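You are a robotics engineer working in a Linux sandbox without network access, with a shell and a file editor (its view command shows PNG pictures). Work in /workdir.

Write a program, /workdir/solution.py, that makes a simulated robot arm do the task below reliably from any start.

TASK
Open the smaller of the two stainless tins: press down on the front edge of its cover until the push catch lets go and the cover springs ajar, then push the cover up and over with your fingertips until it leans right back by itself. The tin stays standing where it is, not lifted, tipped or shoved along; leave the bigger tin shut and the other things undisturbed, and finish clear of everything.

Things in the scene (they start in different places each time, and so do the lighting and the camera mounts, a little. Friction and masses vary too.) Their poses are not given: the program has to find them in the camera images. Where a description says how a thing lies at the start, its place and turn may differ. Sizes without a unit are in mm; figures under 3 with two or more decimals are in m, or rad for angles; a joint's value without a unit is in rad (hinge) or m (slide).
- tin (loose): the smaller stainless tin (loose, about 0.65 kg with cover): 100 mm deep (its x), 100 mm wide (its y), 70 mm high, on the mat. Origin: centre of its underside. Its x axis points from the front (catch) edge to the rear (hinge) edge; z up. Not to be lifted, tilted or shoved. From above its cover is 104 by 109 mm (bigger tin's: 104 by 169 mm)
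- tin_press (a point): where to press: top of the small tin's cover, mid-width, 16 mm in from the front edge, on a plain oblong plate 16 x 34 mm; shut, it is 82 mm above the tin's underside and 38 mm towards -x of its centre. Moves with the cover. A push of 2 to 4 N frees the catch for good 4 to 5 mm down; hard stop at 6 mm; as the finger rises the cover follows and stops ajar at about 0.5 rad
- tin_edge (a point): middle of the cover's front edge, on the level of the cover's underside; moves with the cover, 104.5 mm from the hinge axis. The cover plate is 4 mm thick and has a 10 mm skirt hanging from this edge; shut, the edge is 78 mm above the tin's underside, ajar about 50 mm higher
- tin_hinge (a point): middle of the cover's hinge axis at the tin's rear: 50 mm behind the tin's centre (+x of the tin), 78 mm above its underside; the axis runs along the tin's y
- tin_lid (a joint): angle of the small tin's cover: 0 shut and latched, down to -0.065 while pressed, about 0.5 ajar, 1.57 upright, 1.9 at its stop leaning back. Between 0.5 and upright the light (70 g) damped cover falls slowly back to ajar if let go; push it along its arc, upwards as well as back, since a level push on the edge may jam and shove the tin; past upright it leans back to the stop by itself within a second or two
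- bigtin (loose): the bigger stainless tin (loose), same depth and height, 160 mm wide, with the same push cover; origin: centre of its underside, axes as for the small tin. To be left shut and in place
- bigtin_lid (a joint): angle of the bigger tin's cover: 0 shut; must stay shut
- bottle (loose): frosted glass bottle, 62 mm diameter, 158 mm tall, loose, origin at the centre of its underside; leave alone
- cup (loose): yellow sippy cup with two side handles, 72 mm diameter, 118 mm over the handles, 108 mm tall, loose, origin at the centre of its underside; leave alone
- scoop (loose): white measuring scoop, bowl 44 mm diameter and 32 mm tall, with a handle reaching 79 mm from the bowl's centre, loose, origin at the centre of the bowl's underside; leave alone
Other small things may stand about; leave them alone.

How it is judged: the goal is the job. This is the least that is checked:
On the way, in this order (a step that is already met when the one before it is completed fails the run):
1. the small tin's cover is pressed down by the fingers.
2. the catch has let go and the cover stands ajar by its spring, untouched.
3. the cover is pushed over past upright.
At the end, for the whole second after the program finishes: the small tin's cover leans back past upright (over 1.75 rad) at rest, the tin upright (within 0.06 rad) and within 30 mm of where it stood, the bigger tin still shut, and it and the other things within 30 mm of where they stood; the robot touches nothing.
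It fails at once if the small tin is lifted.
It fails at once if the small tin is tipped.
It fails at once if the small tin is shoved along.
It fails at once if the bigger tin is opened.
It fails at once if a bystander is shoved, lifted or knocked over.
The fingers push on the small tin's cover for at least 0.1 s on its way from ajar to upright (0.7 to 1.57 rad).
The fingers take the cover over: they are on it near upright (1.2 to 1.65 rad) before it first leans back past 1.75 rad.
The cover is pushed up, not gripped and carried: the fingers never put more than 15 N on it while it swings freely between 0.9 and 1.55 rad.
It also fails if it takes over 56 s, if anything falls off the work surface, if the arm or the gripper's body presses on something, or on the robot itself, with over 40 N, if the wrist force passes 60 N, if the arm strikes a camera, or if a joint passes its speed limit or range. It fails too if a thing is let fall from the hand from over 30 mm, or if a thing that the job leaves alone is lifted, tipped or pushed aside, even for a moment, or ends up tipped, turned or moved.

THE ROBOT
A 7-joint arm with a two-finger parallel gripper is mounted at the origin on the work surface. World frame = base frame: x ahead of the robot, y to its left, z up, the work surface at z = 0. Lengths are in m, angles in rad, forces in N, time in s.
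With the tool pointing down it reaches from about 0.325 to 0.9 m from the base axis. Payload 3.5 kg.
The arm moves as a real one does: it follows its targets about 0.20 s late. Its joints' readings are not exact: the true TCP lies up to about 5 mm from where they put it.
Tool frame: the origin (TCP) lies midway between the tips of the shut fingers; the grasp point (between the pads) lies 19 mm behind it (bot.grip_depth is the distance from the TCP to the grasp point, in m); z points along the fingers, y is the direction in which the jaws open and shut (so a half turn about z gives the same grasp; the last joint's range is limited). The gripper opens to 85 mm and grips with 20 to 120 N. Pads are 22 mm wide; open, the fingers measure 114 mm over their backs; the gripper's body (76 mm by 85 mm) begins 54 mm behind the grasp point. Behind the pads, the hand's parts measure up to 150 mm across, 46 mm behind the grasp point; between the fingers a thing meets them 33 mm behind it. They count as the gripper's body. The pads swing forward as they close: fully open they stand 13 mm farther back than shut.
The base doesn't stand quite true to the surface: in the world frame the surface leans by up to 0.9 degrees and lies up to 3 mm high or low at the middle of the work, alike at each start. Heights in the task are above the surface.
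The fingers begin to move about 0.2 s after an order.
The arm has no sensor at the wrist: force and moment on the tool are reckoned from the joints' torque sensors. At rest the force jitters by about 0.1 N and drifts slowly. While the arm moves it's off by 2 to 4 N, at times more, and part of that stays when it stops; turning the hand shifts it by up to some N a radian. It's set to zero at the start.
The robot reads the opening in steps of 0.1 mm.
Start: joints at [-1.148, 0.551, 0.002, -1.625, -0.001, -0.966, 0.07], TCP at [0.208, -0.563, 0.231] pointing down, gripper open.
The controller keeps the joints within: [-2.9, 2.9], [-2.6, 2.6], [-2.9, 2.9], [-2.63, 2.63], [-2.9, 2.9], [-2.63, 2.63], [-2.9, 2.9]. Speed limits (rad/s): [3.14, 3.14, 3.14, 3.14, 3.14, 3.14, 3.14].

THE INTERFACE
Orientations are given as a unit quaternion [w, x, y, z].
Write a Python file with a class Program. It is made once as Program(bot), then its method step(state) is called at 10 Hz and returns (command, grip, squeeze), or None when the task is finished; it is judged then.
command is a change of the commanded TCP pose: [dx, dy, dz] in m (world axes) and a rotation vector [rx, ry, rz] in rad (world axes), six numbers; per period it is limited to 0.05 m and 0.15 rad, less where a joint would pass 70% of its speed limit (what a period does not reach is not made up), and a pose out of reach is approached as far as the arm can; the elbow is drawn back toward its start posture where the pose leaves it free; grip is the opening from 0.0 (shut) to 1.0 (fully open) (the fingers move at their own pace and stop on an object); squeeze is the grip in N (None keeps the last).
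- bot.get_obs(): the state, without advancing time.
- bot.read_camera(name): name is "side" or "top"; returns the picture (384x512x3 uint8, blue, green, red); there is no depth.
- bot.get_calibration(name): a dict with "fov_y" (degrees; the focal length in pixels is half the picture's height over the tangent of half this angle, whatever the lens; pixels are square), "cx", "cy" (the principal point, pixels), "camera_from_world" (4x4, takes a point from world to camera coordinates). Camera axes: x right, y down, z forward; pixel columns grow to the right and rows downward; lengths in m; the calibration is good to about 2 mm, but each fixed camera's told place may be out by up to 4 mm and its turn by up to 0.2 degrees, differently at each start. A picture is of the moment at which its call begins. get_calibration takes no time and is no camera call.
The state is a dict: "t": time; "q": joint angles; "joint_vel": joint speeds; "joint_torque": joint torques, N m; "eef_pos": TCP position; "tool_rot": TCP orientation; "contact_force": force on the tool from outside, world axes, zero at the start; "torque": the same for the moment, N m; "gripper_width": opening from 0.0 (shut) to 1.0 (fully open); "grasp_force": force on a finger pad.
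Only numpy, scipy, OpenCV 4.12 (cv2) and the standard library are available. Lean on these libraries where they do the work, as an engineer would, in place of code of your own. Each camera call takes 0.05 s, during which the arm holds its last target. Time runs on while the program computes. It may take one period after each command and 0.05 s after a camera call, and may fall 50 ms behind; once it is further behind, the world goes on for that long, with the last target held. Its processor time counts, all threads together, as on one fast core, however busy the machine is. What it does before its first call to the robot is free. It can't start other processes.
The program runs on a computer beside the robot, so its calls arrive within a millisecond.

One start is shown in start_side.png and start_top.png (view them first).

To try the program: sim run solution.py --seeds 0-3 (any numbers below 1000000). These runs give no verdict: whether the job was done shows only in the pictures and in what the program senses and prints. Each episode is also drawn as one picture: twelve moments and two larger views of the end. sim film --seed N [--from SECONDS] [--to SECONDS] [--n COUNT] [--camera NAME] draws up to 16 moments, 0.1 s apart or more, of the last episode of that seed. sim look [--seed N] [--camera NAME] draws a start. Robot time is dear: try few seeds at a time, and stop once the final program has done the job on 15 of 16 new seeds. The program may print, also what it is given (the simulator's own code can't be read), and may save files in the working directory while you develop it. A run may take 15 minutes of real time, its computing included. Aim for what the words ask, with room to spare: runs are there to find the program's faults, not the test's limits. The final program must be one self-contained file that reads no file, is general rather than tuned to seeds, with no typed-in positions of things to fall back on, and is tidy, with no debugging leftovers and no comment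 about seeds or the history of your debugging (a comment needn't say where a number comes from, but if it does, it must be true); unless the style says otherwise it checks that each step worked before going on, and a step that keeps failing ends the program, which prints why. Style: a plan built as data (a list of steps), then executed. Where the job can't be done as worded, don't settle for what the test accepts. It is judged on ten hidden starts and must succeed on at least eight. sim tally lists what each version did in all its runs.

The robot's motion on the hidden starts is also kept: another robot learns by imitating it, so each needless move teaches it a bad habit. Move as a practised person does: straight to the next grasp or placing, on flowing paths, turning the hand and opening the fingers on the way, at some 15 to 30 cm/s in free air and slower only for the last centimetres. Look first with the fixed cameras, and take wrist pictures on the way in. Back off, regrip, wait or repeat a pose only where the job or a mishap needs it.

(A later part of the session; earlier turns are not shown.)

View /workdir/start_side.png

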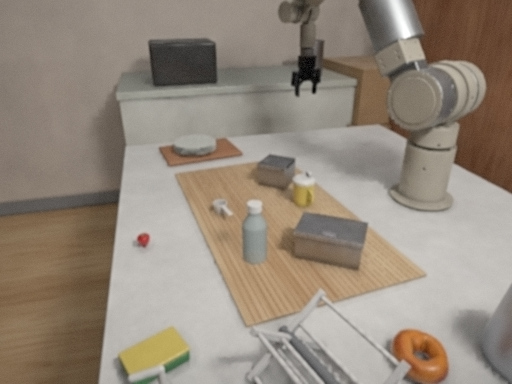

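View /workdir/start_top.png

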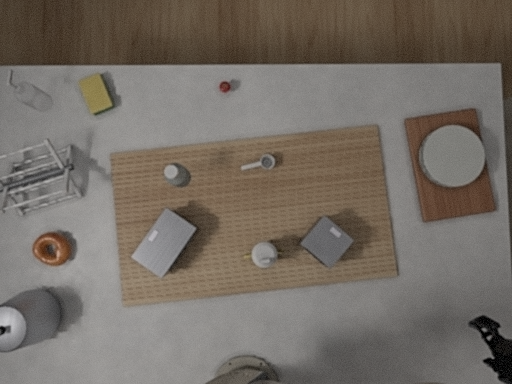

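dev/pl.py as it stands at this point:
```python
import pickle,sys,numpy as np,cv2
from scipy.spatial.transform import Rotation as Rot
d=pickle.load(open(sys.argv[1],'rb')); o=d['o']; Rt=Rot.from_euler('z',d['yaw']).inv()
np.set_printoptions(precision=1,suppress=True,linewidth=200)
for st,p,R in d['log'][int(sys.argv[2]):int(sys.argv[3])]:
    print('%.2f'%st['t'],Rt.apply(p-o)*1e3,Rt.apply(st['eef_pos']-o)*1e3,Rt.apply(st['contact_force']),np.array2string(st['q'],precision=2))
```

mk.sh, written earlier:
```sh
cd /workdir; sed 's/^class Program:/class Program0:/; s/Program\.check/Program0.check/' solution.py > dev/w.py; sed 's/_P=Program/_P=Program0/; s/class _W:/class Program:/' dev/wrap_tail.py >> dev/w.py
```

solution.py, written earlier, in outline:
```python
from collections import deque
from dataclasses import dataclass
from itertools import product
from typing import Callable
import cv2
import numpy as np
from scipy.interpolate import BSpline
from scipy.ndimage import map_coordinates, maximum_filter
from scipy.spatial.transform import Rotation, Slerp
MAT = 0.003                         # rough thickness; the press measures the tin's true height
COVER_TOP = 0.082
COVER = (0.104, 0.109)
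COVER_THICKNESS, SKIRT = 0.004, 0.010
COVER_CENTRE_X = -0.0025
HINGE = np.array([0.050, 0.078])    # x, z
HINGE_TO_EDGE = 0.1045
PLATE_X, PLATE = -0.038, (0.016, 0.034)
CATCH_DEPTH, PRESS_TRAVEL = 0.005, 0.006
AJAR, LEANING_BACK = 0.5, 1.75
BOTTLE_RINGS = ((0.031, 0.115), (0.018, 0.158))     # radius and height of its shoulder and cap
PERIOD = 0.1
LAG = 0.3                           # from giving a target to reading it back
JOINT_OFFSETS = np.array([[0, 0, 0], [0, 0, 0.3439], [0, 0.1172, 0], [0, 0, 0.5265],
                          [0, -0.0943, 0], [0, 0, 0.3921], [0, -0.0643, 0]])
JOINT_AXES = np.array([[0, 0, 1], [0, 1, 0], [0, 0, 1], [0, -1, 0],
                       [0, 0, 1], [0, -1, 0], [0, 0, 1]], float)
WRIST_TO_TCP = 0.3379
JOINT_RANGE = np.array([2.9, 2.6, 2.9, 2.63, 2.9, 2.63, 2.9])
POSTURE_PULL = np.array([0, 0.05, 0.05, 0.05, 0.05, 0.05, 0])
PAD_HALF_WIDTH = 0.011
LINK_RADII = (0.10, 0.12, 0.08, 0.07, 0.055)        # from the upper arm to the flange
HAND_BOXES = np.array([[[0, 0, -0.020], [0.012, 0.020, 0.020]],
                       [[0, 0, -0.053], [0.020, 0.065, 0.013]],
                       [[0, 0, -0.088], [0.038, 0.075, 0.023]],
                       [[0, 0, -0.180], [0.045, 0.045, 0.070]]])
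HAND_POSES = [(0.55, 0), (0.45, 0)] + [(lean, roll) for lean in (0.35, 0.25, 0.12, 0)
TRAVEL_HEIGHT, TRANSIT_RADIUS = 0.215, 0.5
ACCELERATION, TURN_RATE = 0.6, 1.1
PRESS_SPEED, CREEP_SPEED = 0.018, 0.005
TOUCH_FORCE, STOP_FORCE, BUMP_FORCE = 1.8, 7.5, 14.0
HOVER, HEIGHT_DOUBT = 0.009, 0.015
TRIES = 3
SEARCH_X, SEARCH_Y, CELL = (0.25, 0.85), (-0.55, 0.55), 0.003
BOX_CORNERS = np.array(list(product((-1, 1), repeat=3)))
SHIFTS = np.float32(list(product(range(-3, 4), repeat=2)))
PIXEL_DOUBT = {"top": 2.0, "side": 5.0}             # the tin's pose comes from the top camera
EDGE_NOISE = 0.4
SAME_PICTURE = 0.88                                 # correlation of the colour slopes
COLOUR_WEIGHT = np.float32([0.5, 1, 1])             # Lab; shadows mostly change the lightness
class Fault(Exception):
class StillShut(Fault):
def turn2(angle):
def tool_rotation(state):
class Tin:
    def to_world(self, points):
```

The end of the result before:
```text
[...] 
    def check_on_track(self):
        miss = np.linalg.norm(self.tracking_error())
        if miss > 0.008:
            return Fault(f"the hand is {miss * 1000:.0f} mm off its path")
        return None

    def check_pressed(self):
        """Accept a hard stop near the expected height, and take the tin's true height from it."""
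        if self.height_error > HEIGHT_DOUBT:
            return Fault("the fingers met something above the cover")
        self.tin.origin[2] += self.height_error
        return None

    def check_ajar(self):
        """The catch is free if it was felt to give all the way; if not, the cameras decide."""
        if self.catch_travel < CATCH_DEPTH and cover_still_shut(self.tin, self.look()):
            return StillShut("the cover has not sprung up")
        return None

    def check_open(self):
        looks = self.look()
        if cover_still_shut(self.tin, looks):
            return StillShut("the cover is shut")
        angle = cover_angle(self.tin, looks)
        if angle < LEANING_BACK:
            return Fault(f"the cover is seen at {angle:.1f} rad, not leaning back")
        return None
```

```bash
cd /workdir; python3 dev/pl.py data/r_-284_248.pk 36 84; sim film --seed 3 --from 5.9 --to 8.9 --n 16 --camera top
```

```text
4.09 [-30.6   0.   79.2] [-28.9   0.1  84.6] [-0.3 -2.3  3.4] [ 0.14  1.02 -0.4  -1.57 -0.29 -0.78  2.08]
4.19 [-30.6   0.   78.7] [-28.9   0.   82.9] [-0.4 -1.2  3.4] [ 0.14  1.02 -0.4  -1.57 -0.29 -0.78  2.08]
4.29 [-30.6   0.   78.2] [-28.8   0.   82. ] [-1.3 -1.2  5.2] [ 0.14  1.02 -0.39 -1.57 -0.3  -0.78  2.09]
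4.39 [-30.6   0.   77.7] [-28.8   0.1  81.7] [-1.9 -2.9  9.6] [ 0.14  1.02 -0.39 -1.57 -0.3  -0.78  2.09]
4.49 [-30.7   0.   80.1] [-28.5   0.3  81.7] [-1.9 -2.9 11.6] [ 0.13  1.02 -0.39 -1.57 -0.31 -0.78  2.09]
4.59 [-31.7   0.   87.3] [-28.6   0.3  81.9] [ 0.9 -1.7  6.4] [ 0.13  1.01 -0.38 -1.57 -0.31 -0.78  2.1 ]
4.69 [-37.8  -0.   95.7] [-29.   -0.5  83.8] [ 2.2 -0.7 -2.4] [ 0.13  1.01 -0.38 -1.57 -0.31 -0.79  2.1 ]
4.79 [-48.4   0.   96.9] [-31.1  -1.5  90.4] [ 2.3 -0.9 -2.1] [ 0.13  1.   -0.38 -1.57 -0.32 -0.8   2.1 ]
4.89 [-58.9  -0.   95.6] [-37.7  -0.2  96.6] [ 2.4 -1.4 -1.4] [ 0.14  0.99 -0.37 -1.57 -0.32 -0.82  2.1 ]
4.99 [-67.2   0.   93.7] [-48.5   0.3  97.8] [ 3.5 -1.3 -3.9] [ 0.15  0.99 -0.36 -1.56 -0.32 -0.83  2.11]
5.09 [-72.9   0.   91.7] [-58.4   0.2  96.9] [ 2.2  2.7 -2.2] [ 0.16  0.99 -0.36 -1.55 -0.32 -0.84  2.13]
5.19 [-76.3   0.   90.3] [-65.7   0.1  95.6] [ 1.   1.2 -3.2] [ 0.17  0.99 -0.35 -1.55 -0.32 -0.85  2.14]
5.29 [-77.4   0.   89.7] [-70.7  -0.2  93.8] [ 0.6  0.8 -3.7] [ 0.17  0.99 -0.35 -1.54 -0.32 -0.86  2.14]
5.39 [-77.4   0.   89.7] [-73.5  -0.3  92.7] [ 1.8  1.  -3. ] [ 0.17  0.99 -0.34 -1.54 -0.32 -0.86  2.15]
5.49 [-77.4   0.   89.7] [-74.5  -0.2  92.3] [ 2.1  1.7 -2.8] [ 0.17  0.99 -0.34 -1.54 -0.33 -0.86  2.15]
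5.59 [-77.4   0.   89.7] [-75.6  -0.2  91.8] [ 1.2  1.8 -2.9] [ 0.17  0.99 -0.34 -1.54 -0.33 -0.86  2.16]
5.69 [-77.4   0.   89.7] [-76.2   0.3  92. ] [ 1.4  2.1 -3. ] [ 0.17  0.99 -0.33 -1.54 -0.33 -0.86  2.16]
5.79 [-77.4   0.   89.7] [-75.9   0.2  92.3] [ 1.   2.6 -2.6] [ 0.17  0.99 -0.33 -1.54 -0.33 -0.87  2.16]
5.89 [-74.6   0.   89.7] [-75.7   0.1  92.3] [ 0.7  2.6 -2.9] [ 0.17  0.99 -0.33 -1.54 -0.34 -0.87  2.16]
5.99 [-66.4  -0.   89.8] [-74.4  -0.3  92.3] [-0.2  2.2 -2.7] [ 0.16  0.99 -0.33 -1.55 -0.34 -0.86  2.17]
6.09 [-55.8  -0.   89.9] [-70.   -0.1  92.2] [-2.   1.4 -2.3] [ 0.16  0.98 -0.33 -1.55 -0.35 -0.86  2.16]
6.19 [-46.3  -0.   93. ] [-62.4  -0.3  91.9] [-2.   1.6 -1.5] [ 0.15  0.98 -0.33 -1.56 -0.35 -0.85  2.16]
6.29 [-42.    0.  102.6] [-53.1  -0.7  93.2] [ 0.6  3.2 -1.5] [ 0.14  0.98 -0.33 -1.57 -0.36 -0.84  2.15]
6.39 [-37.4  -0.  112.1] [-45.6  -0.6  98.6] [-1.1  0.4 -3.2] [ 0.13  0.97 -0.33 -1.57 -0.36 -0.84  2.14]
6.49 [-32.1  -0.  121.2] [-40.6   0.1 107. ] [ 0.3  0.1 -3.2] [ 0.12  0.95 -0.33 -1.58 -0.36 -0.84  2.13]
6.59 [-25.9  -0.  129.7] [-35.2   0.5 116.3] [-0.7  0.8 -2. ] [ 0.11  0.94 -0.33 -1.58 -0.37 -0.85  2.12]
6.69 [-19.    0.  137.6] [-29.7   0.5 125. ] [ 0.2 -0.4 -2. ] [ 0.11  0.92 -0.33 -1.58 -0.37 -0.86  2.11]
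6.79 [-11.3  -0.  144.8] [-23.4   0.3 133. ] [ 0.3 -0.2 -3.3] [ 0.1   0.91 -0.33 -1.58 -0.38 -0.86  2.1 ]
6.89 [ -2.7  -0.  151. ] [-16.5   0.1 140.1] [-0.  -0.  -4.3] [ 0.09  0.9  -0.33 -1.59 -0.38 -0.87  2.09]
6.99 [  6.8   0.  155.5] [ -8.9  -0.  146.5] [ 1.5  0.7 -3.1] [ 0.08  0.89 -0.33 -1.59 -0.38 -0.87  2.08]
7.09 [ 16.9  -0.  158.4] [ -0.3  -0.3 152. ] [ 1.9  1.5 -2.5] [ 0.07  0.88 -0.34 -1.59 -0.39 -0.87  2.07]
7.19 [ 27.3   0.  160.1] [  9.1  -0.4 156. ] [ 0.1  1.4 -3. ] [ 0.05  0.87 -0.34 -1.6  -0.39 -0.86  2.06]
7.29 [ 37.8   0.  160.8] [ 18.9  -0.4 158.6] [ 1.5  0.5 -3. ] [ 0.04  0.87 -0.34 -1.6  -0.4  -0.86  2.05]
7.39 [ 47.5  -0.  160.7] [ 28.9  -0.3 160.1] [ 1.  -0.6 -2.9] [ 0.03  0.86 -0.34 -1.61 -0.4  -0.85  2.04]
7.49 [ 54.3   0.  160.3] [ 38.7  -0.3 160.7] [ 2.1  0.7 -4. ] [ 0.01  0.86 -0.34 -1.61 -0.41 -0.84  2.03]
7.59 [ 58.4   0.  159.9] [ 47.1  -0.4 160.8] [ 1.6  2.3 -2.3] [-0.    0.86 -0.34 -1.61 -0.41 -0.83  2.02]
7.69 [ 59.8   0.  159.8] [ 53.1  -0.3 160.5] [-0.   1.6 -1.8] [-0.01  0.86 -0.34 -1.62 -0.41 -0.82  2.01]
7.79 [ 57.3   0.  159.9] [ 56.1  -0.1 160.3] [-1.7  0.5 -2. ] [-0.01  0.86 -0.34 -1.62 -0.42 -0.82  2.01]
7.89 [ 49.8   0.  161.4] [ 56.9   0.  160.5] [-0.2  1.1 -2.9] [-0.02  0.86 -0.34 -1.62 -0.42 -0.82  2.01]
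7.99 [ 38.3   0.  166.9] [ 55.9  -1.  161.4] [ 1.5  0.1 -3.3] [-0.01  0.86 -0.34 -1.62 -0.42 -0.82  2.01]
8.09 [ 26.1  -0.  177.4] [ 48.   -0.9 164.1] [ 3.6  0.4 -3.4] [-0.    0.85 -0.34 -1.61 -0.42 -0.84  2.02]
8.19 [ 17.   -0.  188.1] [ 36.3  -0.  170.4] [ 4.4  1.5 -5. ] [ 0.01  0.85 -0.34 -1.61 -0.41 -0.86  2.02]
8.29 [ 10.4  -0.  197.4] [ 25.7   0.7 179.8] [ 2.   1.3 -3.9] [ 0.02  0.83 -0.33 -1.6  -0.41 -0.89  2.03]
8.39 [  5.7  -0.  205. ] [ 17.5   0.9 189.3] [ 3.2  1.6 -3.8] [ 0.03  0.82 -0.33 -1.59 -0.41 -0.91  2.03]
8.49 [  2.5   0.  210.5] [ 11.5   0.7 197.5] [ 2.6 -0.5 -4.9] [ 0.04  0.81 -0.32 -1.58 -0.4  -0.93  2.03]
8.59 [  0.6   0.  213.9] [  7.    0.4 204.1] [ 0.7  0.9 -5.3] [ 0.05  0.8  -0.32 -1.57 -0.4  -0.95  2.03]
8.69 [  0.   0. 215.] [  3.9   0.2 208.9] [ 1.1  0.2 -3.9] [ 0.05  0.79 -0.32 -1.57 -0.4  -0.97  2.03]
8.79 [  0.   0. 215.] [  2.   -0.  211.8] [ 0.4 -0.2 -3.7] [ 0.05  0.79 -0.32 -1.56 -0.4  -0.97  2.03]
picture: /workdir/pics/part_1_3.png
```

```bash
cd /workdir; sim film --seed 3 --from 7.1 --to 8.0 --n 4 --camera top; python3 - <<'E'
import cv2,glob,os
for f in sorted(glob.glob('/workdir/pics/part*')): print(f,cv2.imread(f).shape)
E
cat > dev/ov2.py <<'E'
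import pickle,sys,numpy as np,cv2
sys.path.insert(0,'.'); from solution import *
T=[]
for f in sys.argv[1:]:
    d=pickle.load(open(f,'rb')); cal=d['cal']; C=[]
    for k in('top','side'):
        s=[s for s in d['shots'] if s[0]==k][-1]
        ff=192/np.tan(np.radians(cal[k]['fov_y'])/2)
        def pr(p): P=p@cal[k]['camera_from_world'][:3,:3].T+cal[k]['camera_from_world'][:3,3]; return P[...,:2]/P[...,2:]*ff+[cal[k]['cx'],cal[k]['cy']]
        _,_,tcp,fr=arm_pose(s[2]); c=np.rint(pr(tcp-.02*fr[:,2])).astype(int)
        im=cv2.resize(s[3][c[1]-25:c[1]+25,c[0]-25:c[0]+25],None,fx=8,fy=8,interpolation=2); im=cv2.convertScaleAbs(im,alpha=1.7)
        px=lambda p:np.rint((pr(p)-c+25.5)*8-.5).astype(np.int32)
        for p in px(np.array([tcp+fr@[x,y,z] for x in(-.011,.011) for y in(-.007,.007) for z in(0,-.0375)])): cv2.circle(im,tuple(map(int,p)),2,(0,255,0),-1)
        C.append(im)
    T.append(np.vstack(C))
cv2.imwrite('dev/p.png',np.hstack(T))
E
python3 dev/ov2.py data/r_-284_248.pk data/r_98_233.pk data/r_-26_211.pk data/r_-392_353.pk
```

View /workdir/dev/p.png

```text
picture: /workdir/pics/part_2_3.png
/workdir/pics/part_0_11.png (675, 1200, 3)
/workdir/pics/part_1_3.png (900, 1200, 3)
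/workdir/pics/part_2_3.png (900, 1200, 3)
```

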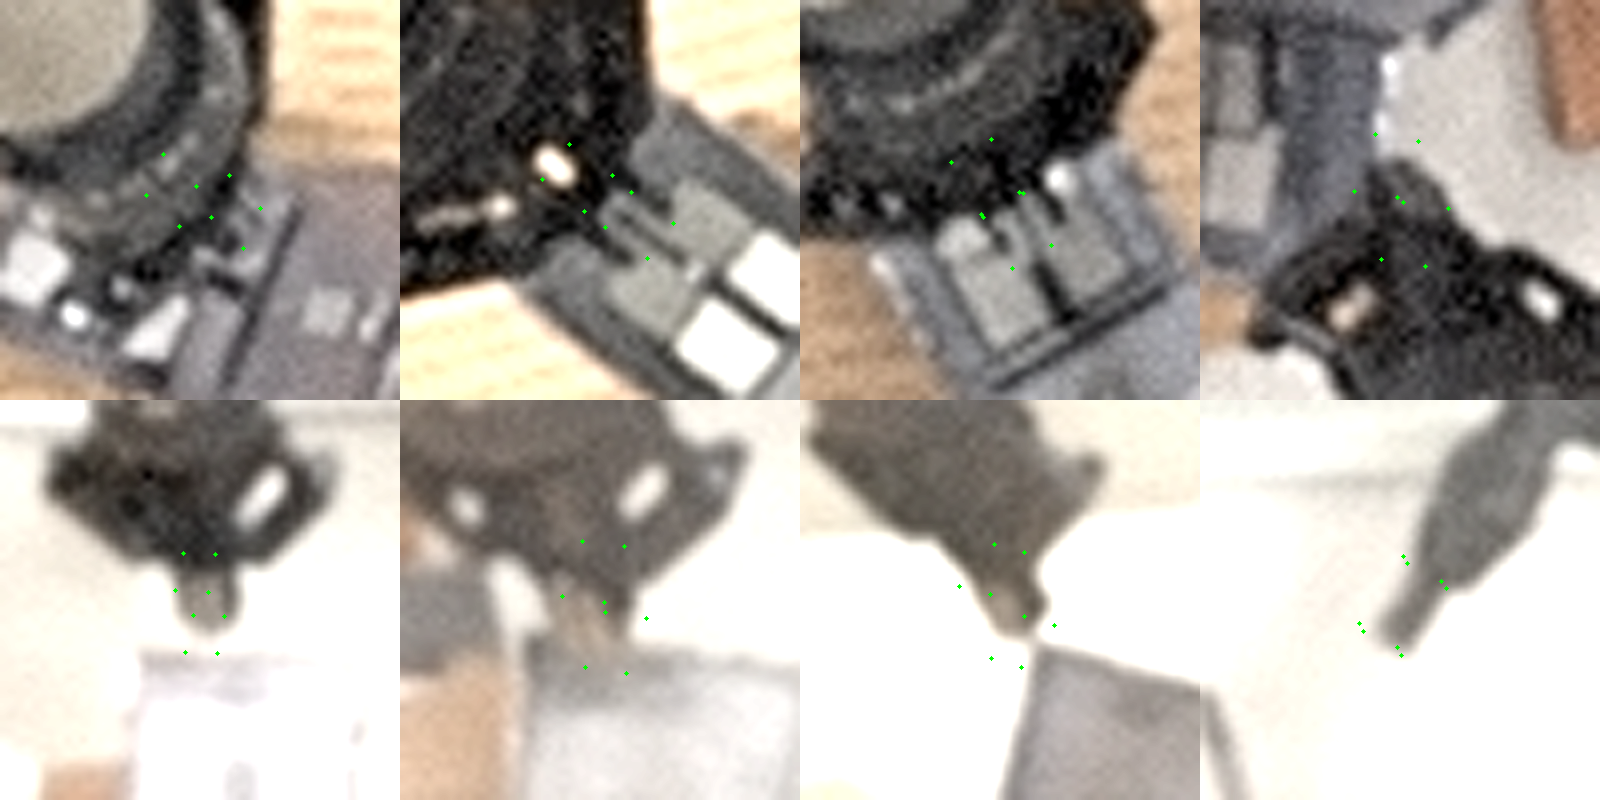

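```bash
cd /workdir; sh dev/mk.sh; cp dev/w.py dev/inj2.py; cat >> dev/inj2.py <<'E'

_glide=Program0.glide
def _g(self,move,guarded=True):
    if len(move.points)==11:
        self.look()
        for a,b in((0,6),(6,9),(9,10),(10,11)):
            yield from _glide(self,Glide(move.points[a:b],move.speed),guarded)
            yield from self.hold(.4); self.look()
        return
    yield from _glide(self,move,guarded)
Program0.glide=_g
E
sim run dev/inj2.py --seeds 3,4,10 | grep -v -e drawn -e peaks; sim tally | tail -2
cat > dev/ov3.py <<'E'
import pickle,sys,numpy as np,cv2
sys.path.insert(0,'.'); from solution import *
class B:
    def __init__(s,fr,c): s.fr=list(fr); s.c=c
    def read_camera(s,n): return s.fr.pop(0)
    def get_calibration(s,n): return s.c
rows=[]
for f in sys.argv[1:]:
    d=pickle.load(open(f,'rb')); tin=Tin(d['o'],Rotation.from_euler('z',d['yaw']))
    S={k:[s for s in d['shots'] if s[0]==k] for k in('top','side')}; N=dict(top=4,side=2)
    bef={k:View(B([s[3] for s in S[k][:N[k]]],d['cal'][k]),k,N[k]) for k in S}; tall=find_tall_things(bef['top']); T=[]
    ref=np.mean([s[3] for s in S['side'][:2]],0); c=np.rint(bef['side'].pixels(tin.to_world([0.01,0,.11]))).astype(int)
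    cr=lambda im:cv2.resize(im.clip(0,255).astype(np.uint8)[c[1]-36:c[1]+36,c[0]-36:c[0]+36],None,fx=4,fy=4,interpolation=2)
    for a,b in zip(S['top'][4:],S['side'][2:]):
        L=[(bef[k],v,hidden_pixels(v,tin,tall,a[2])) for k,s in(('top',a),('side',b)) for v in [View(B([s[3]],d['cal'][k]),k)]]
        _,_,tcp,fr=arm_pose(b[2]); l=tin.turn.inv().apply(tcp-tin.origin)[[0,2]]; m=np.array([np.cos(.55),np.sin(.55)]); cc=l+.011*m
        ph=np.linspace(0,2,400); lip=HINGE+.105*np.c_[-np.cos(ph),np.sin(ph)]; a1=ph[np.argmax((cc-lip)@m<0)]+.095; a2=np.arctan2(cc[1]-.078,.05-cc[0])
        print(f,(l*1e3).round(),'pred %.2f %.2f'%(a1,a2),'seen %.2f'%cover_angle(tin,L))
        T.append(np.vstack([cr(b[3]*1.3),cr(128+4*(b[3]-ref*b[3].mean()/ref.mean()))]))
    rows.append(np.hstack(T[:6]))
cv2.imwrite('dev/p.png',np.vstack(rows))
E
python3 dev/ov3.py data/r_-284_248.pk data/r_-107_179.pk data/r_-392_353.pk
```

View /workdir/dev/p.png

```text
seed 3: ran (13.56 s, 0.26 s of it while the program computed)
  printed:
    angle 2.0
    The small tin is open
    -284_248 tin [ 0.5619 -0.2838  0.0057] lean 0.55 travel 5.8
seed 4: ran (14.0 s, 0.3 s of it while the program computed)
  printed:
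    angle 1.9
    The small tin is open
    -107_179 tin [ 0.4728 -0.1072  0.0045] lean 0.55 travel 5.9
seed 10: ran (12.76 s, 0.26 s of it while the program computed)
  printed:
    angle 1.9
    The small tin is open
    -392_353 tin [ 0.4836 -0.3918  0.0073] lean 0.55 travel 6.2
3 run
version 10, dev/inj2.py: 3 runs, on seeds 3-4,10; peak wrist force 15 N, highest fall 0 mm, largest shift of a thing to be left alone 7 mm
The program as it stands hasn't run.
data/r_-284_248.pk [-76.  92.] pred 0.11 0.17 seen 0.30
data/r_-284_248.pk [-13. 144.] pred 1.04 0.92 seen 1.10
data/r_-284_248.pk [ 28. 161.] pred 1.47 1.43 seen 1.60
data/r_-284_248.pk [ 44. 162.] pred 1.61 1.61 seen 1.90
data/r_-284_248.pk [ 60. 160.] pred 1.75 1.79 seen 2.00
data/r_-284_248.pk [ -0. 214.] pred 1.50 1.29 seen 2.00
data/r_-107_179.pk [-77.  91.] pred 0.10 0.16 seen 0.40
data/r_-107_179.pk [-14. 143.] pred 1.03 0.92 seen 1.10
data/r_-107_179.pk [ 27. 161.] pred 1.46 1.42 seen 1.60
data/r_-107_179.pk [ 44. 162.] pred 1.61 1.61 seen 1.90
data/r_-107_179.pk [ 60. 160.] pred 1.75 1.79 seen 1.90
data/r_-107_179.pk [  0. 215.] pred 1.51 1.29 seen 1.90
data/r_-392_353.pk [-78.  90.] pred 0.10 0.15 seen 0.50
data/r_-392_353.pk [-15. 143.] pred 1.02 0.90 seen 1.00
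data/r_-392_353.pk [ 27. 161.] pred 1.45 1.42 seen 1.50
data/r_-392_353.pk [ 44. 161.] pred 1.60 1.60 seen 1.90
data/r_-392_353.pk [ 60. 160.] pred 1.75 1.79 seen 1.90
data/r_-392_353.pk [ -0. 214.] pred 1.50 1.29 seen 1.90
```

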